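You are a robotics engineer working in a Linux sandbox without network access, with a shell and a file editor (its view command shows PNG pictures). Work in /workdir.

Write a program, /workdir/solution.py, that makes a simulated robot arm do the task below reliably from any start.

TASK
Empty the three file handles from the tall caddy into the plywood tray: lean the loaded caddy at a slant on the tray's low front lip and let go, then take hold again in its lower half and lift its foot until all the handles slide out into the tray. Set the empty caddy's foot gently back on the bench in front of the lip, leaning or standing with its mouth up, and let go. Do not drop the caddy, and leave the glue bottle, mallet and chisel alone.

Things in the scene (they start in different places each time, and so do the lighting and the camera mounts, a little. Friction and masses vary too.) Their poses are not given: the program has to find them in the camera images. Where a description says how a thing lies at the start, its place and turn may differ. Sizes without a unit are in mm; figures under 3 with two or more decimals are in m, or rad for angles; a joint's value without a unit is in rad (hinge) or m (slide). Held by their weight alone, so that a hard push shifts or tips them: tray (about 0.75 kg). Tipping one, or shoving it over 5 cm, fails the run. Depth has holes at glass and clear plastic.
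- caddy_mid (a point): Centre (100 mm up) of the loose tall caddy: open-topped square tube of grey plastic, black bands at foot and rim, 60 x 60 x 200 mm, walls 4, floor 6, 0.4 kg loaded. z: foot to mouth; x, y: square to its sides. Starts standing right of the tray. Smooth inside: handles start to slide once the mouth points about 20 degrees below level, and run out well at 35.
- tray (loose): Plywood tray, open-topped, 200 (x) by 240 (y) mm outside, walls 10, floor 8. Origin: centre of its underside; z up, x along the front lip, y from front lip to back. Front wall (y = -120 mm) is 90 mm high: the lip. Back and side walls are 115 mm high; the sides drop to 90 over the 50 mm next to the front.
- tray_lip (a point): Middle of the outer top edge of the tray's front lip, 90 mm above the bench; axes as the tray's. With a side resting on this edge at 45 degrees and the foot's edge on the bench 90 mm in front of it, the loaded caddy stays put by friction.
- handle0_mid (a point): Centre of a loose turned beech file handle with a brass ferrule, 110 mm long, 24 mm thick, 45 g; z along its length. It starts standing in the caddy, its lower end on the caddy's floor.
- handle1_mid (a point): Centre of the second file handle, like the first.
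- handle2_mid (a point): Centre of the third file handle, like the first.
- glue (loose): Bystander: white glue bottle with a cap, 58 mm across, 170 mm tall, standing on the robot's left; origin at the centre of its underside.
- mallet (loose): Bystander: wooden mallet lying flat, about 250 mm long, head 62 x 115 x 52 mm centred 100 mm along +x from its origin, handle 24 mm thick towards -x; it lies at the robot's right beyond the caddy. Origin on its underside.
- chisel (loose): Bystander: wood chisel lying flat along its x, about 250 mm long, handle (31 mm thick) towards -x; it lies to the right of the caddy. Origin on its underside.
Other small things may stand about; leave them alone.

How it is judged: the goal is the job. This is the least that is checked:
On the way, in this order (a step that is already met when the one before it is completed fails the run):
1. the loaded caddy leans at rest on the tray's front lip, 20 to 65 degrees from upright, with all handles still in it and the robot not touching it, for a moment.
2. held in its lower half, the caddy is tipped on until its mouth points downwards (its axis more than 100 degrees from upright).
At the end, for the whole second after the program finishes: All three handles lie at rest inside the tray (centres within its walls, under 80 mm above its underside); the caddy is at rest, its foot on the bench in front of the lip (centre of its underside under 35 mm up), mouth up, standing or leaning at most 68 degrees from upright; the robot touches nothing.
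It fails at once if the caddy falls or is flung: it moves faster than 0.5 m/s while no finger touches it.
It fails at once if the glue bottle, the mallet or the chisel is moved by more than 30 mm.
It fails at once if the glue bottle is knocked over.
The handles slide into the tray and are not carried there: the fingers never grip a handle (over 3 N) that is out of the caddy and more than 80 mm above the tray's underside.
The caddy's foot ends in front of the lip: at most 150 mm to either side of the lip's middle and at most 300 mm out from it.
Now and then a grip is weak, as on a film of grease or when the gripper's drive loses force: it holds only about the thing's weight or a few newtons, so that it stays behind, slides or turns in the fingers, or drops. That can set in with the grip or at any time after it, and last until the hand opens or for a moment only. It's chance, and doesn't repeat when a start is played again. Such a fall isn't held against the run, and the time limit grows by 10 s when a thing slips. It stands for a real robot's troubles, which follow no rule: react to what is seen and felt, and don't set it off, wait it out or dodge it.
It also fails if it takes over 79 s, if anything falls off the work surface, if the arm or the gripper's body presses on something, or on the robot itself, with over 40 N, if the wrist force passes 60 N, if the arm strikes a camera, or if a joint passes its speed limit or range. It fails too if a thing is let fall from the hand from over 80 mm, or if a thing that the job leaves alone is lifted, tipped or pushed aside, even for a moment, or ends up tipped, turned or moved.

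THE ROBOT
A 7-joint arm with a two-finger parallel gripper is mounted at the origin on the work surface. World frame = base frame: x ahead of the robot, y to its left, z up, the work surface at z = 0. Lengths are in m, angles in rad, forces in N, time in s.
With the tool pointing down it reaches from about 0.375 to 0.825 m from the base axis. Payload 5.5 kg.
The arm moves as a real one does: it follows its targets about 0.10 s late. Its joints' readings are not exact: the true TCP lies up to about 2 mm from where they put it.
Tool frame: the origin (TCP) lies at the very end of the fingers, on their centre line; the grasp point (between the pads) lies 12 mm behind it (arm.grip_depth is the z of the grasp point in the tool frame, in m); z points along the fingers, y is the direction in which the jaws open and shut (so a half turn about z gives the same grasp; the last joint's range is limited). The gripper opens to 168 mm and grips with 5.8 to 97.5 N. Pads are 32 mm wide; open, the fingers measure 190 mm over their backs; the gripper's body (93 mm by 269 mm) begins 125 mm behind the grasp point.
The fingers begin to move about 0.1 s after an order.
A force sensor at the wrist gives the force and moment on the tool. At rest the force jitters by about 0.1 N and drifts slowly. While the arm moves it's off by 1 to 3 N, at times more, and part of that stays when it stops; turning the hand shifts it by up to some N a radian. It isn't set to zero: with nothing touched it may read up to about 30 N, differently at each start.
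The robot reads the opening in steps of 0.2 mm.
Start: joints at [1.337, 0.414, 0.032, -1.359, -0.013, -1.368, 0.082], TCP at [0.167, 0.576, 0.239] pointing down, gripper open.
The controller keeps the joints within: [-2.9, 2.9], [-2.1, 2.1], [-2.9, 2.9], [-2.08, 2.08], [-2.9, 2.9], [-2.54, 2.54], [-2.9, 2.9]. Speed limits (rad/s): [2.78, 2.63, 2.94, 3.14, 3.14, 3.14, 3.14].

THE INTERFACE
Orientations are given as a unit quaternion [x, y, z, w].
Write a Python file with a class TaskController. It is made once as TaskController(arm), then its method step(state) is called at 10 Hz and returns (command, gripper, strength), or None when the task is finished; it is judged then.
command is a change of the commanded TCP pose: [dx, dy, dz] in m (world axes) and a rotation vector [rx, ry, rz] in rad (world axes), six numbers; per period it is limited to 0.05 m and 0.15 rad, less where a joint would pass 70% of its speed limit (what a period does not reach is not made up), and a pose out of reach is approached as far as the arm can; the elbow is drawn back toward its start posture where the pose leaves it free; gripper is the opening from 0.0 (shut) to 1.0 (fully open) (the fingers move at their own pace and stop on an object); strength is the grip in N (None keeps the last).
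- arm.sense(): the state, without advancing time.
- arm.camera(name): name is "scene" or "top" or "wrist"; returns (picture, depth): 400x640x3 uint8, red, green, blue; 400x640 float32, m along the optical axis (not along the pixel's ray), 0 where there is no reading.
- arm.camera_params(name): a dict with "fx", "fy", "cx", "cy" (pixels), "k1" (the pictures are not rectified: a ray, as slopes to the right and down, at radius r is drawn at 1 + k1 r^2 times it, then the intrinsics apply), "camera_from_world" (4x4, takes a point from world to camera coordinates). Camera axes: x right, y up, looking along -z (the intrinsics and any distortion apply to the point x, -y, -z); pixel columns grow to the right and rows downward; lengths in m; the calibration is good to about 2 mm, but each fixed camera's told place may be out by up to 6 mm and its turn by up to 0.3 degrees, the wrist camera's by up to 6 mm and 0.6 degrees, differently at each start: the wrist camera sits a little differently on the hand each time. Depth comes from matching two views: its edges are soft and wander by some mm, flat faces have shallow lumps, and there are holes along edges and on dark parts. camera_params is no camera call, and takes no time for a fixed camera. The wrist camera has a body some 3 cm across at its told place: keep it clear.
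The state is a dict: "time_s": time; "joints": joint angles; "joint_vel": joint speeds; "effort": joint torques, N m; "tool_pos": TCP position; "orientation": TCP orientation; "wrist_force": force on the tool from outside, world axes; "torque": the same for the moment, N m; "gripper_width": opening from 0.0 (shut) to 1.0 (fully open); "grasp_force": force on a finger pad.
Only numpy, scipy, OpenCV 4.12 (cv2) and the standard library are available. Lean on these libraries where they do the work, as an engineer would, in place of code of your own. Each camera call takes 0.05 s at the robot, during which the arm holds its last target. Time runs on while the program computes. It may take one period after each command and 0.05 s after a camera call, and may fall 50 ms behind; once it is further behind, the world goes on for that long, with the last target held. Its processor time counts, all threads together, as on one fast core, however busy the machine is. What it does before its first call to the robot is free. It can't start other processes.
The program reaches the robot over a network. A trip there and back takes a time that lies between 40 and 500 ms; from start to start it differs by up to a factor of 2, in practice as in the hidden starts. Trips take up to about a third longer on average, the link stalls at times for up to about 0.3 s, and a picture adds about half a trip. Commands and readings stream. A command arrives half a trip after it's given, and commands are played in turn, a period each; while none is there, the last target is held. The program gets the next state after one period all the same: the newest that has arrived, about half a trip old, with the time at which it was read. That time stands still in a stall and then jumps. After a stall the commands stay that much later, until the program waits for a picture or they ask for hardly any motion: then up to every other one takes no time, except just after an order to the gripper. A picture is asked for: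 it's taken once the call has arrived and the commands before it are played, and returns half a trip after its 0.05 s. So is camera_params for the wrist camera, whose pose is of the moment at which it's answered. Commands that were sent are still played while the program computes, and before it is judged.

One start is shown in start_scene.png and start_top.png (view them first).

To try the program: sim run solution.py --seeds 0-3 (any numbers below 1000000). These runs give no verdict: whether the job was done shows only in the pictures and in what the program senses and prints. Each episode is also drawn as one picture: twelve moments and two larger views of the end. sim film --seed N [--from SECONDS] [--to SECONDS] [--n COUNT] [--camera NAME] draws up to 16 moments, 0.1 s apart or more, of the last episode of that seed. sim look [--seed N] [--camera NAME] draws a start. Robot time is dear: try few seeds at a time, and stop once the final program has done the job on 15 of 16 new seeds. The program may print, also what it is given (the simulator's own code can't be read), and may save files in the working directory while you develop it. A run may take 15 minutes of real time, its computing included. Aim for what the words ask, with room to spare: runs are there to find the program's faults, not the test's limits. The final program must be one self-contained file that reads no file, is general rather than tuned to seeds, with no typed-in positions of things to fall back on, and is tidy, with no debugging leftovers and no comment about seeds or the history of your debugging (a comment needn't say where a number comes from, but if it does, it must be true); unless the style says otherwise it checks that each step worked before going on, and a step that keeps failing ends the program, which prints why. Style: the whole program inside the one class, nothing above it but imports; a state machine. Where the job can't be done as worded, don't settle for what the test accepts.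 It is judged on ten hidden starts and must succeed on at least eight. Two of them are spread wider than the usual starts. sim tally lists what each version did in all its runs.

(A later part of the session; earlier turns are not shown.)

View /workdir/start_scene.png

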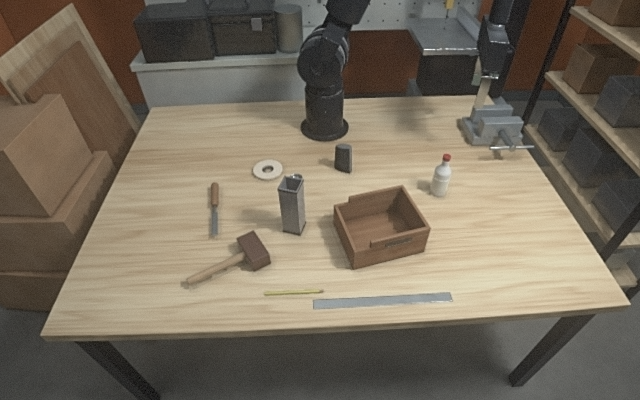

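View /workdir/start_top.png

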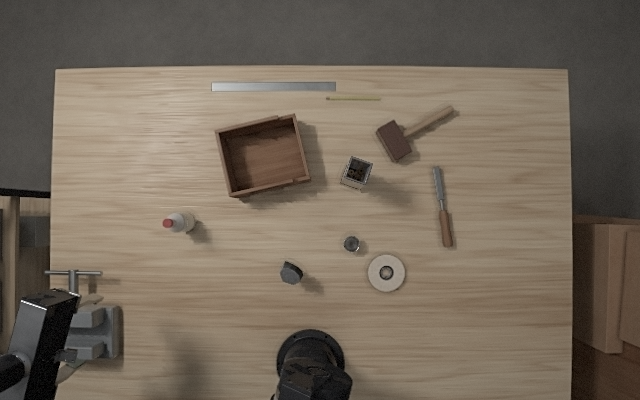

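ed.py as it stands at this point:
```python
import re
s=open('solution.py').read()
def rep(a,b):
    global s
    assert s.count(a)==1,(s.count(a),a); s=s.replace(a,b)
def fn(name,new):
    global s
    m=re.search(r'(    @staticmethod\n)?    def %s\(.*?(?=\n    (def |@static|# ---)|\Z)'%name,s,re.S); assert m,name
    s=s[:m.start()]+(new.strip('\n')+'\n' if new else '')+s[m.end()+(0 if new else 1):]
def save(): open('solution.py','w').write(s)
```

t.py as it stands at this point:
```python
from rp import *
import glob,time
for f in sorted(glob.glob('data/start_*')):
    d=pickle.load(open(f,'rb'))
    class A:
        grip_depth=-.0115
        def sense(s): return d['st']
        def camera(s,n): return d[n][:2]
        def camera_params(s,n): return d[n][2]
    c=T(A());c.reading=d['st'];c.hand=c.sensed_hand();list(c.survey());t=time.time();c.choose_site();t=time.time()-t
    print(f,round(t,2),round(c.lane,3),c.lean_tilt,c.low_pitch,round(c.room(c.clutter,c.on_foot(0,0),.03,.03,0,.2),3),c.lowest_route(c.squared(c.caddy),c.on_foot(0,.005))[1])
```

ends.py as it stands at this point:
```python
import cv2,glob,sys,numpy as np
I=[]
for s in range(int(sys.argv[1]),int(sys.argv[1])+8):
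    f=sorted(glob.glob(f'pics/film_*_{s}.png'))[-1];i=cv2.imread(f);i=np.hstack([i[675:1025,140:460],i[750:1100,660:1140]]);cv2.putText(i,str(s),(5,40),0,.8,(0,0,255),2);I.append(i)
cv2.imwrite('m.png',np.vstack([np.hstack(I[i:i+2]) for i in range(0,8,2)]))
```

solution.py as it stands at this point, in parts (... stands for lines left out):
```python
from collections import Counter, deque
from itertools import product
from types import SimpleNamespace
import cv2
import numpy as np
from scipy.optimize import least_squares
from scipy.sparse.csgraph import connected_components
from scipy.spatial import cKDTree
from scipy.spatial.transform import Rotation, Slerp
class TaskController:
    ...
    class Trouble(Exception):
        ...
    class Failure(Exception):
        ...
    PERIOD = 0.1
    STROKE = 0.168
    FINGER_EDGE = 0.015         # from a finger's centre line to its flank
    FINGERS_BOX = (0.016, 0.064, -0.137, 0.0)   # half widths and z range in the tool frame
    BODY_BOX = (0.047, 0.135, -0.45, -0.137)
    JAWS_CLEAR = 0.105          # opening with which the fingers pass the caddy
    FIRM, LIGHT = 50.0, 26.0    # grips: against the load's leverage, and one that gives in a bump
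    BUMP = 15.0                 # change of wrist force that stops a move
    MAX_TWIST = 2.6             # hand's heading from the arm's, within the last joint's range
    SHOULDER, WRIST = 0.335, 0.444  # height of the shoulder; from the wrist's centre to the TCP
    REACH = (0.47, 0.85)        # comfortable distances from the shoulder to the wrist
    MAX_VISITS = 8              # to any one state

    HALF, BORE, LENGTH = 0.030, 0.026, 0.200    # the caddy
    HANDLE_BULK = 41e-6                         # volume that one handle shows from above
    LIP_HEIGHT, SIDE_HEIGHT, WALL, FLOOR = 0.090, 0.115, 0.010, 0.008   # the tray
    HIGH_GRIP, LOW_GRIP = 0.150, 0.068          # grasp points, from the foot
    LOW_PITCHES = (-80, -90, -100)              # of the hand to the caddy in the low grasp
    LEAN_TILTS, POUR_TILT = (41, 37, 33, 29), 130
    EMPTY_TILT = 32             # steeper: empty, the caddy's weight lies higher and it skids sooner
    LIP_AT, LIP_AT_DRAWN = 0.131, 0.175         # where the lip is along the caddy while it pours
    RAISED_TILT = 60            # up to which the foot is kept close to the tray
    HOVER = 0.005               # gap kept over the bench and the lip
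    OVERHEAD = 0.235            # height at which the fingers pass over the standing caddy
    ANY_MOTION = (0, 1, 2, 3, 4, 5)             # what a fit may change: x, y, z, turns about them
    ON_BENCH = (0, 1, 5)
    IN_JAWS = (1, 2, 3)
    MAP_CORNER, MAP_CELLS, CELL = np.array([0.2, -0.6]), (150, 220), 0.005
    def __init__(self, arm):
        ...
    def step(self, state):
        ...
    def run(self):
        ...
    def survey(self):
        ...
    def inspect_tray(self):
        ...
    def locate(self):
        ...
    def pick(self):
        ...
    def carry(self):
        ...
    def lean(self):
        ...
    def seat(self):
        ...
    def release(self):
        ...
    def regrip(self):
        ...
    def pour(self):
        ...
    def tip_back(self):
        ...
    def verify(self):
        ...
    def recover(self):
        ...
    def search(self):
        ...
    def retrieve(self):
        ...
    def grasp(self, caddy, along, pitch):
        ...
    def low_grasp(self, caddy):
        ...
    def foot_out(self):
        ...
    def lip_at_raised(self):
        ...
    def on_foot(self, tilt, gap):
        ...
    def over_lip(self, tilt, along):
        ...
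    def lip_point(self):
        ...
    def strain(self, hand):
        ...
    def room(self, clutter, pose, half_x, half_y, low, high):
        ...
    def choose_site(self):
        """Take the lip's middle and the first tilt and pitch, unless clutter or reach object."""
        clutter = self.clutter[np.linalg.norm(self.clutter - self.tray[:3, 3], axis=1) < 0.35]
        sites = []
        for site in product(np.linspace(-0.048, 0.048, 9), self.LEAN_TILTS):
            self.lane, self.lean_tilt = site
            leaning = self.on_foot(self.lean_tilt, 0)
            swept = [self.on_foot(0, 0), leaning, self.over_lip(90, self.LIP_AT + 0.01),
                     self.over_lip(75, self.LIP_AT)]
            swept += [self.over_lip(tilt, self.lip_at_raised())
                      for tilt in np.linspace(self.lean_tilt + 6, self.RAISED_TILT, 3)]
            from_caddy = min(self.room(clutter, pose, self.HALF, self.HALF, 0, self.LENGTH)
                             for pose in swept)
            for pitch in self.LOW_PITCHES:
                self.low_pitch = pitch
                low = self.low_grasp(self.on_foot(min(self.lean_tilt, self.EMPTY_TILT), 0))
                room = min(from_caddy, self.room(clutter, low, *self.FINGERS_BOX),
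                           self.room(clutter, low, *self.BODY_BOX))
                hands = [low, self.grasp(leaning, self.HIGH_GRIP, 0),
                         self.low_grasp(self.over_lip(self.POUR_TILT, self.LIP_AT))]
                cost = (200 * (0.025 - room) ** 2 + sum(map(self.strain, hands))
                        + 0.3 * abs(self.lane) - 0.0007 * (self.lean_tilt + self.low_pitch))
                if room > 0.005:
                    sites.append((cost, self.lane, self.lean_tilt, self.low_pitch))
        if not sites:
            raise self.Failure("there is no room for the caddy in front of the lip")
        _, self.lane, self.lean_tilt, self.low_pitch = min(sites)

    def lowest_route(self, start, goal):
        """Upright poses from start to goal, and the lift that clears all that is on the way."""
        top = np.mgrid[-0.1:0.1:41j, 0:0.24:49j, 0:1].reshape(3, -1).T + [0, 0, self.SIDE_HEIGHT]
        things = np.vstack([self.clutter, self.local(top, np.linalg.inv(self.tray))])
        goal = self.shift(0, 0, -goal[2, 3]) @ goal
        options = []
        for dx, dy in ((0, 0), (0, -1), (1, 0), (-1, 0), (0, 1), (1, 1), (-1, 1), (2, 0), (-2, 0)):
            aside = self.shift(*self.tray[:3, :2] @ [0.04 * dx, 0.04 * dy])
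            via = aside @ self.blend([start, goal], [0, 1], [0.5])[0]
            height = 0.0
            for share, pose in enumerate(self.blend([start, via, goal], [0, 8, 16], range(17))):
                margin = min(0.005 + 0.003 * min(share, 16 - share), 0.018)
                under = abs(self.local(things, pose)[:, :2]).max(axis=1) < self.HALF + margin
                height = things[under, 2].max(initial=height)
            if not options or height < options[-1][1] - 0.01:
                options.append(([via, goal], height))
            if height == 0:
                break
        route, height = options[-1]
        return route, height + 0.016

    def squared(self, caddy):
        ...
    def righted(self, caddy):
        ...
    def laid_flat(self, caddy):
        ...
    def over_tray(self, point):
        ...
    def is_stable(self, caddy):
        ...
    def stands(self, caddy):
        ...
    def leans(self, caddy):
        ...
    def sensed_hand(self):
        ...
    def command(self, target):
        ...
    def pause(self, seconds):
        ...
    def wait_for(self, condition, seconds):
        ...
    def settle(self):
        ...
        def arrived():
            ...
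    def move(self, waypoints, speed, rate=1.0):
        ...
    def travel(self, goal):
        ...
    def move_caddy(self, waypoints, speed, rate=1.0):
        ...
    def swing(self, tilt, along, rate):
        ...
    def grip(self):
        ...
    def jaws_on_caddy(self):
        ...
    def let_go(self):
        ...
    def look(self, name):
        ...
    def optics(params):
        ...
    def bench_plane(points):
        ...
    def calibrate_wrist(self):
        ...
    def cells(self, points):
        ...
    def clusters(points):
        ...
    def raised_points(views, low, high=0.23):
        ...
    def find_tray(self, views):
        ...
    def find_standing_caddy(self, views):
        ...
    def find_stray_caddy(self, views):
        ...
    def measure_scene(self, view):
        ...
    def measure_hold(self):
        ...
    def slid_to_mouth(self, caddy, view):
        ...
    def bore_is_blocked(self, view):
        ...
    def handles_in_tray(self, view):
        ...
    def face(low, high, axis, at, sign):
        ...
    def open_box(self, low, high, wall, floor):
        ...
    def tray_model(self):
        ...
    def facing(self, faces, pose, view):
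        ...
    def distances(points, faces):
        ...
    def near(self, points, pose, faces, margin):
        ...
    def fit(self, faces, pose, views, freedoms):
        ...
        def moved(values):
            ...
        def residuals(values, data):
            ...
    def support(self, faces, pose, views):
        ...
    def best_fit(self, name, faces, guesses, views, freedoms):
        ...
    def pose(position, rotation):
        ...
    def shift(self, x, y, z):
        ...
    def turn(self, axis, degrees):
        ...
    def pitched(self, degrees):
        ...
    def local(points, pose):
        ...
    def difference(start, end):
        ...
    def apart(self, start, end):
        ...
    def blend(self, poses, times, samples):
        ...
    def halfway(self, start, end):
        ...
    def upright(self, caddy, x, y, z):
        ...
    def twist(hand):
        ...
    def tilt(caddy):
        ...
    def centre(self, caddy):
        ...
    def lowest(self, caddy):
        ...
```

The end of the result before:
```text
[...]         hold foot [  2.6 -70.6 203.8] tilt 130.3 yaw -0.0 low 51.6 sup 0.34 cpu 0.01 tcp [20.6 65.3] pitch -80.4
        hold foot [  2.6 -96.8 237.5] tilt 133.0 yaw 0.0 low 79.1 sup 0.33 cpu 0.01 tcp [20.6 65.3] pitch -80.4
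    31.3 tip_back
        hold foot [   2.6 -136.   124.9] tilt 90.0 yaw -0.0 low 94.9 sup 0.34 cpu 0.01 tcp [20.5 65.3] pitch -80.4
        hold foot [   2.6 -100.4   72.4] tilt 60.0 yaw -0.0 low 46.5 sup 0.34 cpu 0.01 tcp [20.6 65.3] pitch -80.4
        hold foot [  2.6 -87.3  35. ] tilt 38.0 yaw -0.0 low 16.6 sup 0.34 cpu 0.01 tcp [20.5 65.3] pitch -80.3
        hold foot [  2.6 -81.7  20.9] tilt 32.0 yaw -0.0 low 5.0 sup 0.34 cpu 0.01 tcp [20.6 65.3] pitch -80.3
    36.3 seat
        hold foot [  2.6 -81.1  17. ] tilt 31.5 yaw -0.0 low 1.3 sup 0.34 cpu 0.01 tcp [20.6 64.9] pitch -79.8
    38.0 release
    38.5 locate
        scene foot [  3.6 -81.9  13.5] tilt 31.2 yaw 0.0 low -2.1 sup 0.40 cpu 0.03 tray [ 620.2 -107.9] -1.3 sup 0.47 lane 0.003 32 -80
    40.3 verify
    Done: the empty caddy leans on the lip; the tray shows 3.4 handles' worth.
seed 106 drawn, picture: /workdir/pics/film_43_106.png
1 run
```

```bash
cd /workdir; cat > e8.py <<'E'
from ed import *
rep("BUMP = 15.0 ","BUMP = 18.0 ")
rep("(200 * (0.025","(400 * (0.025")
rep("""            for share, pose in enumerate(self.blend([start, via, goal], [0, 8, 16], range(17))):
                margin = min(0.005 + 0.003 * min(share, 16 - share), 0.018)
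                under = abs(self.local(things, pose)[:, :2]).max(axis=1) < self.HALF + margin
                height = things[under, 2].max(initial=height)
""","""            for pose in self.blend([start, via, goal], [0, 8, 16], range(1, 16)):
                from_ends = min(np.linalg.norm((pose - end)[:3, 3]) for end in (start, goal))
                gaps = abs(self.local(things, pose)[:, :2]).max(axis=1) - self.HALF
                if gaps.min() < min(0.005 + 0.25 * from_ends, 0.018):
                    height = things[gaps < 0.03, 2].max(initial=height)
""")
save()
E
python3 e8.py; python3 t.py; awk 'length>100' solution.py; sim run solution.py --seeds 200-203 | grep -v drawn; sim run solution.py --seeds 204-207 | grep -v drawn; python3 ends.py 200
```

View /workdir/m.png

```text
data/start_0c4e6d80.pkl 0.06 0.0 41 -80 0.025 0.016
data/start_34134a78.pkl 0.09 0.048 33 -80 0.013 0.07224089659728768
data/start_5ff842d0.pkl 0.08 0.048 41 -80 0.025 0.016
data/start_7dcd80d0.pkl 0.05 0.0 41 -80 0.025 0.016
data/start_82d8faa0.pkl 0.09 0.012 29 -80 0.023 0.016
data/start_8808b1a0.pkl 0.06 0.0 41 -80 0.025 0.016
data/start_b3205bb0.pkl 0.08 0.0 41 -80 0.025 0.016
data/start_bc72f800.pkl 0.06 0.0 41 -80 0.025 0.016
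seed 200: ran (43.68 s, 0.35 s of it while the program computed)
  peaks (forces smoothed over 0.04 s; joint_speed as a share of its limit): {'wrist_N': 9.56, 'joint_speed': 0.44}
  printed:
    Done: the empty caddy leans on the lip; the tray shows 3.1 handles' worth.
seed 201: ran (42.61 s, 0.4 s of it while the program computed)
  peaks (forces smoothed over 0.04 s; joint_speed as a share of its limit): {'wrist_N': 8.81, 'joint_speed': 0.39}
  printed:
    Done: the empty caddy leans on the lip; the tray shows 3.2 handles' worth.
seed 202: ran (43.75 s, 0.36 s of it while the program computed)
  peaks (forces smoothed over 0.04 s; joint_speed as a share of its limit): {'wrist_N': 11.34, 'joint_speed': 0.44}
  printed:
    Done: the empty caddy leans on the lip; the tray shows 3.3 handles' worth.
seed 203: ran (56.35 s, 0.44 s of it while the program computed)
  peaks (forces smoothed over 0.04 s; joint_speed as a share of its limit): {'wrist_N': 9.02, 'joint_speed': 0.42}
  printed:
    Trouble in lean: the caddy slipped by 7 mm and 8 degrees.
    Done: the empty caddy leans on the lip; the tray shows 3.1 handles' worth.
4 run
seed 204: ran (41.57 s, 0.38 s of it while the program computed)
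  peaks (forces smoothed over 0.04 s; joint_speed as a share of its limit): {'wrist_N': 8.84, 'joint_speed': 0.4}
  printed:
    Done: the empty caddy leans on the lip; the tray shows 3.3 handles' worth.
seed 205: ran (42.33 s, 0.47 s of it while the program computed)
  peaks (forces smoothed over 0.04 s; joint_speed as a share of its limit): {'wrist_N': 9.53, 'joint_speed': 0.34}
  printed:
    Done: the empty caddy leans on the lip; the tray shows 3.3 handles' worth.
seed 206: ran (42.63 s, 0.35 s of it while the program computed)
  peaks (forces smoothed over 0.04 s; joint_speed as a share of its limit): {'wrist_N': 8.99, 'joint_speed': 0.45}
  printed:
    Done: the empty caddy leans on the lip; the tray shows 3.1 handles' worth.
seed 207: ran (44.98 s, 0.45 s of it while the program computed)
  peaks (forces smoothed over 0.04 s; joint_speed as a share of its limit): {'wrist_N': 19.93, 'joint_speed': 0.39}
  printed:
    Done: the empty caddy leans on the lip; the tray shows 3.3 handles' worth.
4 run
```

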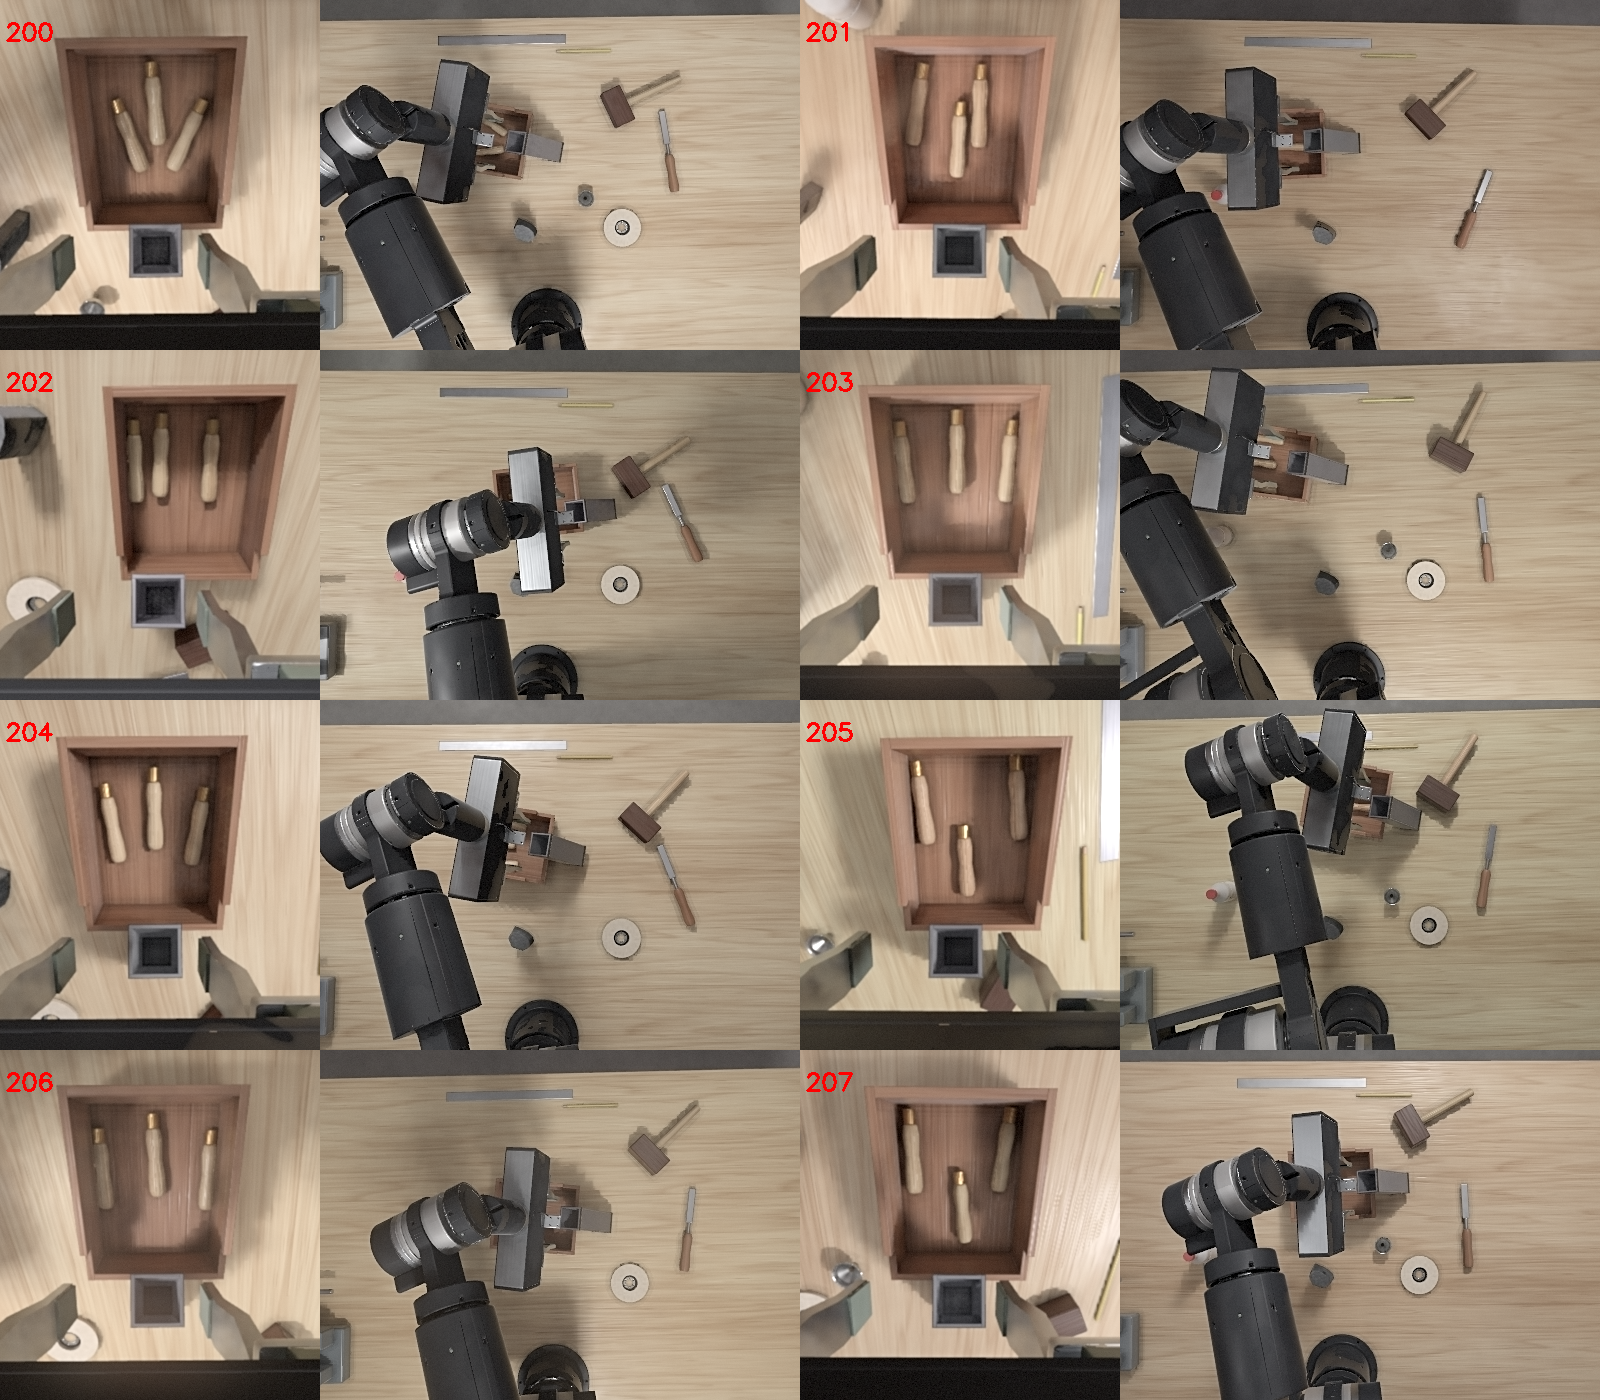

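```bash
cd /workdir; sim run solution.py --seeds 208-211 | grep -v drawn; sim run solution.py --seeds 212-215 | grep -v drawn; python3 ends.py 208
```

View /workdir/m.png

```text
seed 208: ran (44.09 s, 0.38 s of it while the program computed)
  peaks (forces smoothed over 0.04 s; joint_speed as a share of its limit): {'wrist_N': 13.11, 'joint_speed': 0.33}
  printed:
    Done: the empty caddy leans on the lip; the tray shows 3.2 handles' worth.
seed 209: ran (42.63 s, 0.42 s of it while the program computed)
  peaks (forces smoothed over 0.04 s; joint_speed as a share of its limit): {'wrist_N': 10.3, 'joint_speed': 0.45}
  printed:
    Done: the empty caddy leans on the lip; the tray shows 3.1 handles' worth.
seed 210: ran (43.56 s, 0.39 s of it while the program computed)
  peaks (forces smoothed over 0.04 s; joint_speed as a share of its limit): {'wrist_N': 14.07, 'joint_speed': 0.35}
  printed:
    Done: the empty caddy leans on the lip; the tray shows 3.4 handles' worth.
seed 211: ran (44.6 s, 0.4 s of it while the program computed)
  peaks (forces smoothed over 0.04 s; joint_speed as a share of its limit): {'wrist_N': 10.5, 'joint_speed': 0.43}
  printed:
    Done: the empty caddy leans on the lip; the tray shows 3.3 handles' worth.
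4 run
seed 212: ran (46.94 s, 0.42 s of it while the program computed)
  peaks (forces smoothed over 0.04 s; joint_speed as a share of its limit): {'wrist_N': 9.89, 'joint_speed': 0.34}
  printed:
    Done: the empty caddy leans on the lip; the tray shows 3.4 handles' worth.
seed 213: ran (43.17 s, 0.41 s of it while the program computed)
  peaks (forces smoothed over 0.04 s; joint_speed as a share of its limit): {'wrist_N': 10.18, 'joint_speed': 0.38}
  printed:
    Done: the empty caddy leans on the lip; the tray shows 3.2 handles' worth.
seed 214: ran (43.18 s, 0.38 s of it while the program computed)
  peaks (forces smoothed over 0.04 s; joint_speed as a share of its limit): {'wrist_N': 10.78, 'joint_speed': 0.48}
  printed:
    Done: the empty caddy leans on the lip; the tray shows 3.4 handles' worth.
seed 215: ran (44.02 s, 0.39 s of it while the program computed)
  peaks (forces smoothed over 0.04 s; joint_speed as a share of its limit): {'wrist_N': 10.99, 'joint_speed': 0.36}
  printed:
    Done: the empty caddy leans on the lip; the tray shows 3.2 handles' worth.
4 run
```

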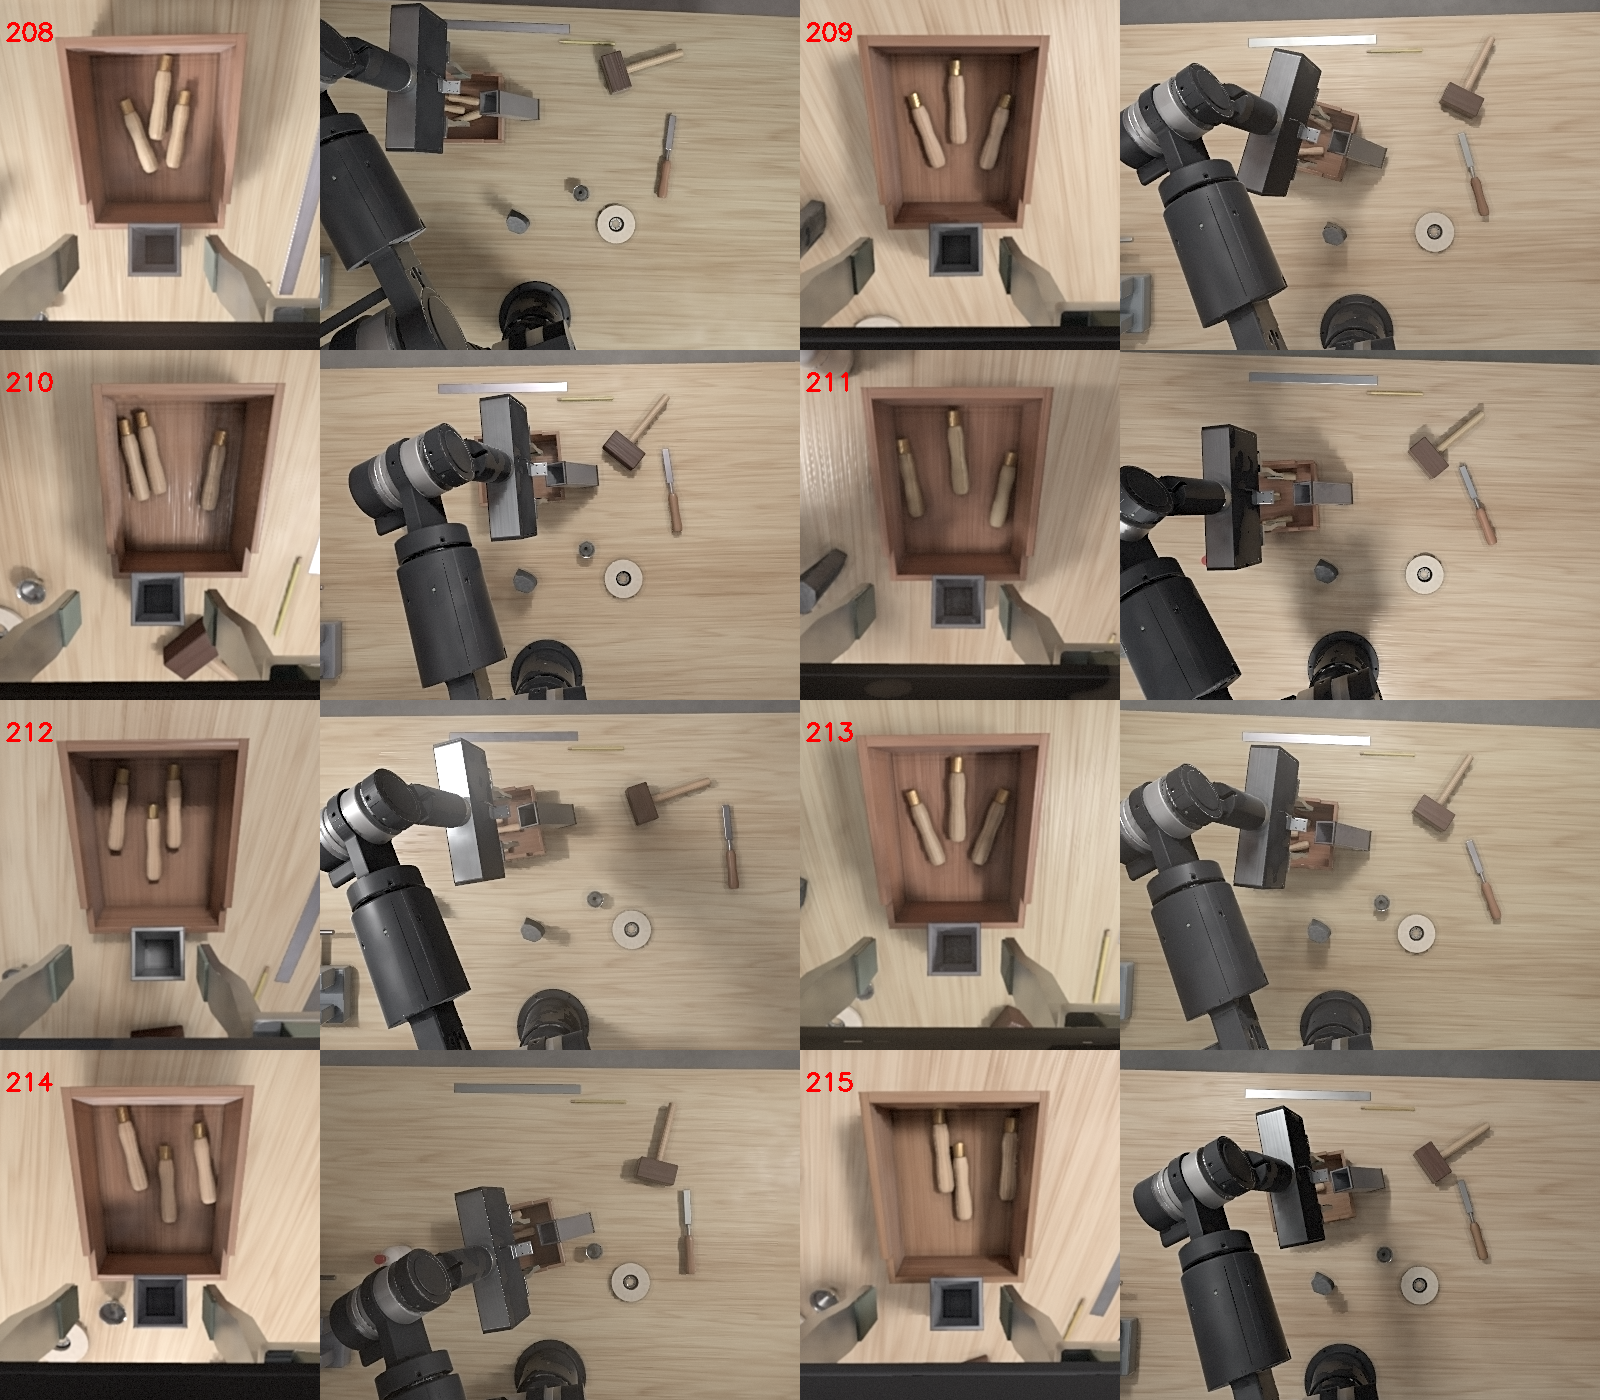

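```bash
cd /workdir; python3 -c "
import cv2,glob,numpy as np
R=[]
for s in (202,205,207,210,214):
    i=cv2.imread(sorted(glob.glob(f'pics/film_*_{s}.png'))[-1]);a=i[70:180,30:260];b=i[520:630,930:1160]
    R.append(cv2.resize(np.hstack([a,b,cv2.convertScaleAbs(cv2.absdiff(a,b),alpha=3)]),None,fx=2.5,fy=2.5))
cv2.imwrite('m.png',np.vstack(R))"; sim tally; grep -n -i -E "seed|debug|open\(|pickle" solution.py; grep -n "^[a-zA-Z]" solution.py
```

View /workdir/m.png

```text
versions 1-7: 21 runs
version 8, dev_fault.py: 1 runs, on seeds 12; peak wrist force 8 N, highest fall 89 mm, largest shift of a thing to be left alone 0 mm
version 9, dev_fault.py: 1 runs, on seeds 13; peak wrist force 10 N, highest fall 60 mm, largest shift of a thing to be left alone 0 mm
version 10, dev_fault.py: 1 runs, on seeds 14; peak wrist force 12 N, highest fall 74 mm, largest shift of a thing to be left alone 0 mm
version 11, dev_fault.py: 1 runs, on seeds 15; peak wrist force 9 N, highest fall 50 mm, largest shift of a thing to be left alone 0 mm
version 12, dev_fault.py: 1 runs, on seeds 13; peak wrist force 13 N, highest fall 56 mm, largest shift of a thing to be left alone 0 mm
version 13, dev_fault.py: 1 runs, on seeds 16; peak wrist force 9 N, highest fall 38 mm, largest shift of a thing to be left alone 0 mm
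version 14, dev_fault.py: 1 runs, on seeds 17; peak wrist force 8 N, highest fall 147 mm, largest shift of a thing to be left alone 0 mm
version 15, dev_fault.py: 1 runs, on seeds 9; peak wrist force 11 N, highest fall 35 mm, largest shift of a thing to be left alone 0 mm
version 16, solution.py: 8 runs, on seeds 100-107; peak wrist force 61 N, highest fall 49 mm, largest shift of a thing to be left alone 13 mm
version 17, dev.py: 4 runs, on seeds 101,103,105-106; peak wrist force 61 N, highest fall 53 mm, largest shift of a thing to be left alone 21 mm
version 18, dev.py: 2 runs, on seeds 103,106; peak wrist force 15 N, highest fall 49 mm, largest shift of a thing to be left alone 0 mm
version 19, solution.py as it stands: 16 runs, on seeds 200-215; peak wrist force 20 N, highest fall 70 mm, largest shift of a thing to be left alone 0 mm
1:from collections import Counter, deque
2:from itertools import product
3:from types import SimpleNamespace
5:import cv2
6:import numpy as np
7:from scipy.optimize import least_squares
8:from scipy.sparse.csgraph import connected_components
9:from scipy.spatial import cKDTree
10:from scipy.spatial.transform import Rotation, Slerp
13:class TaskController:
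```

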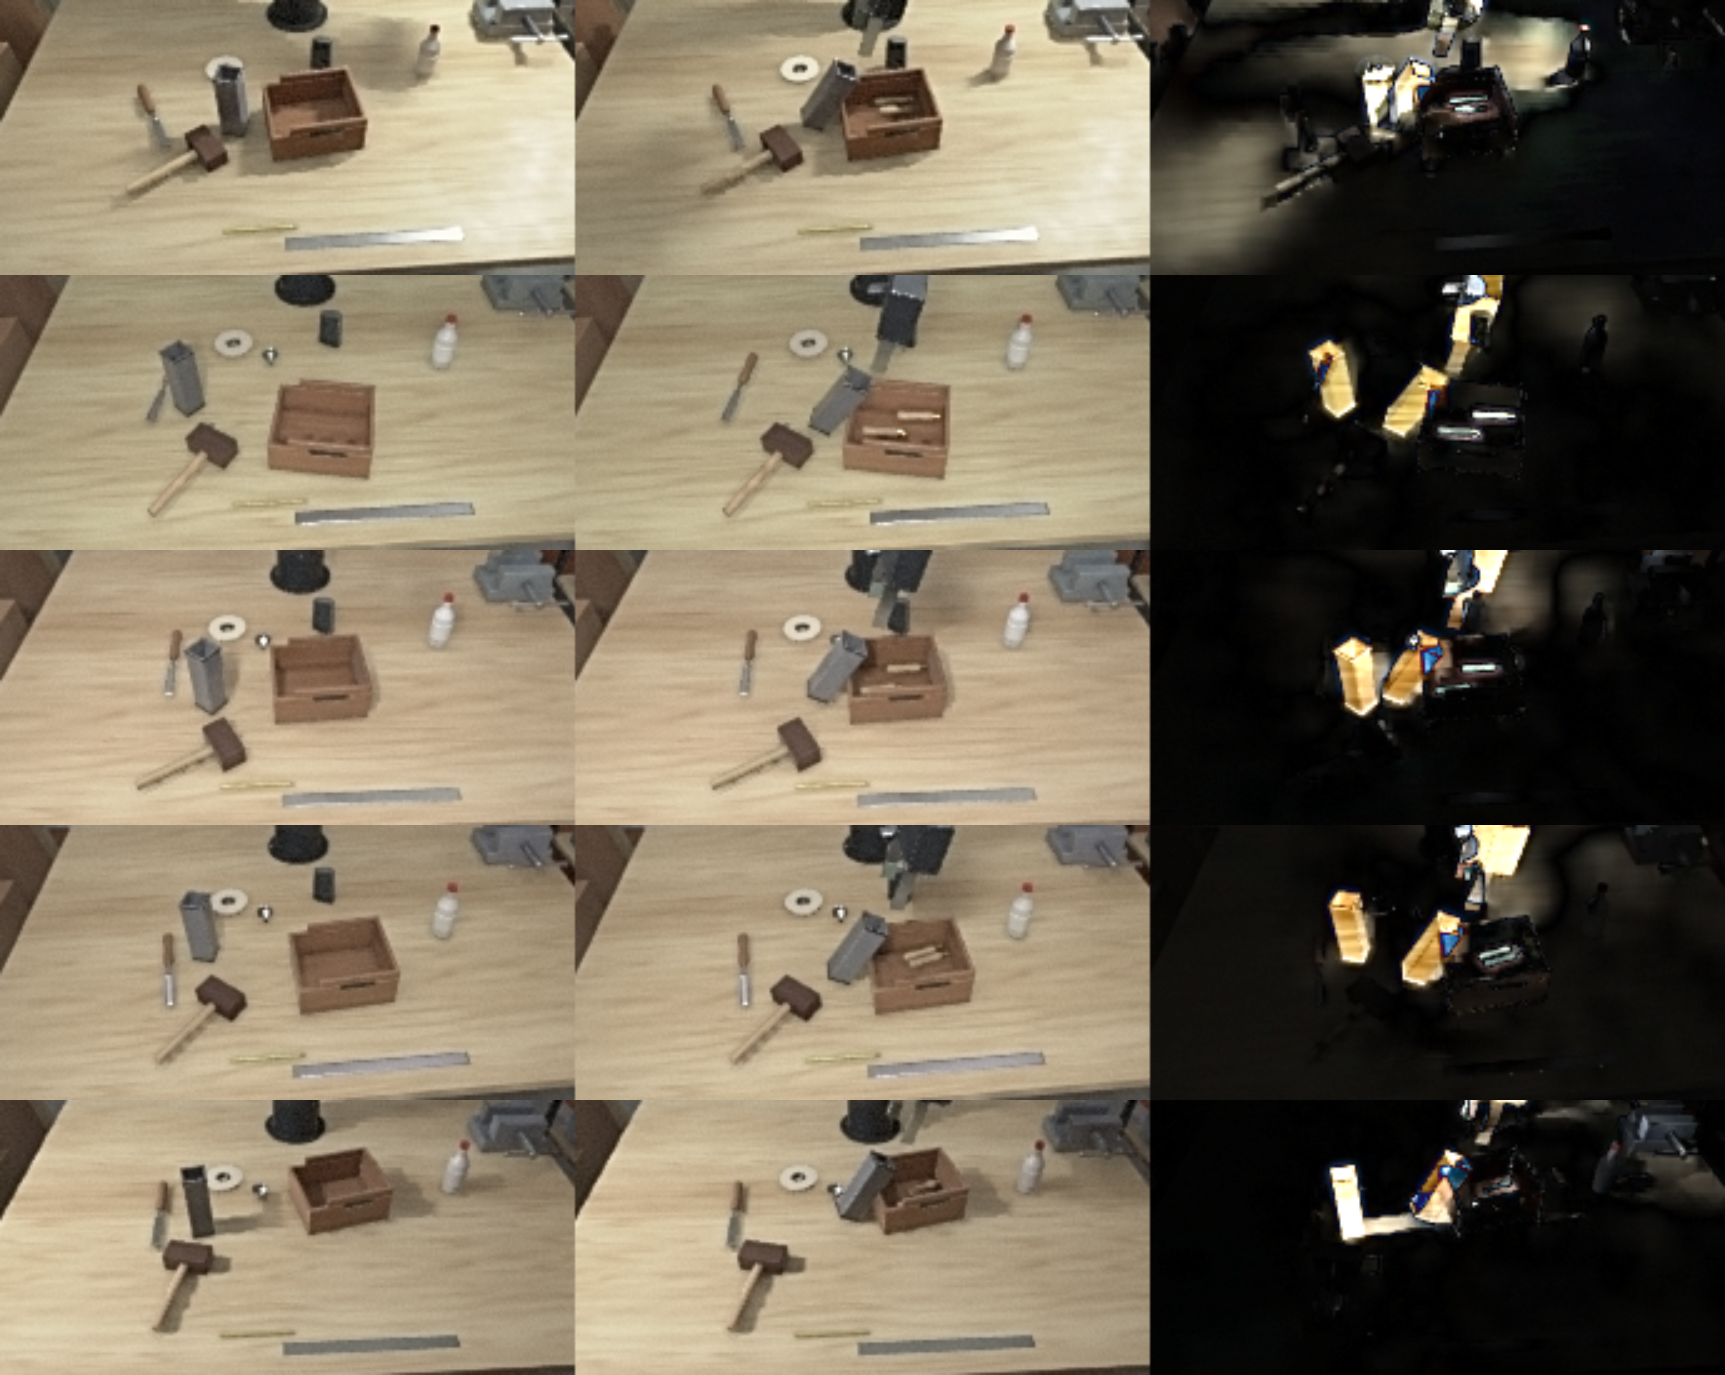

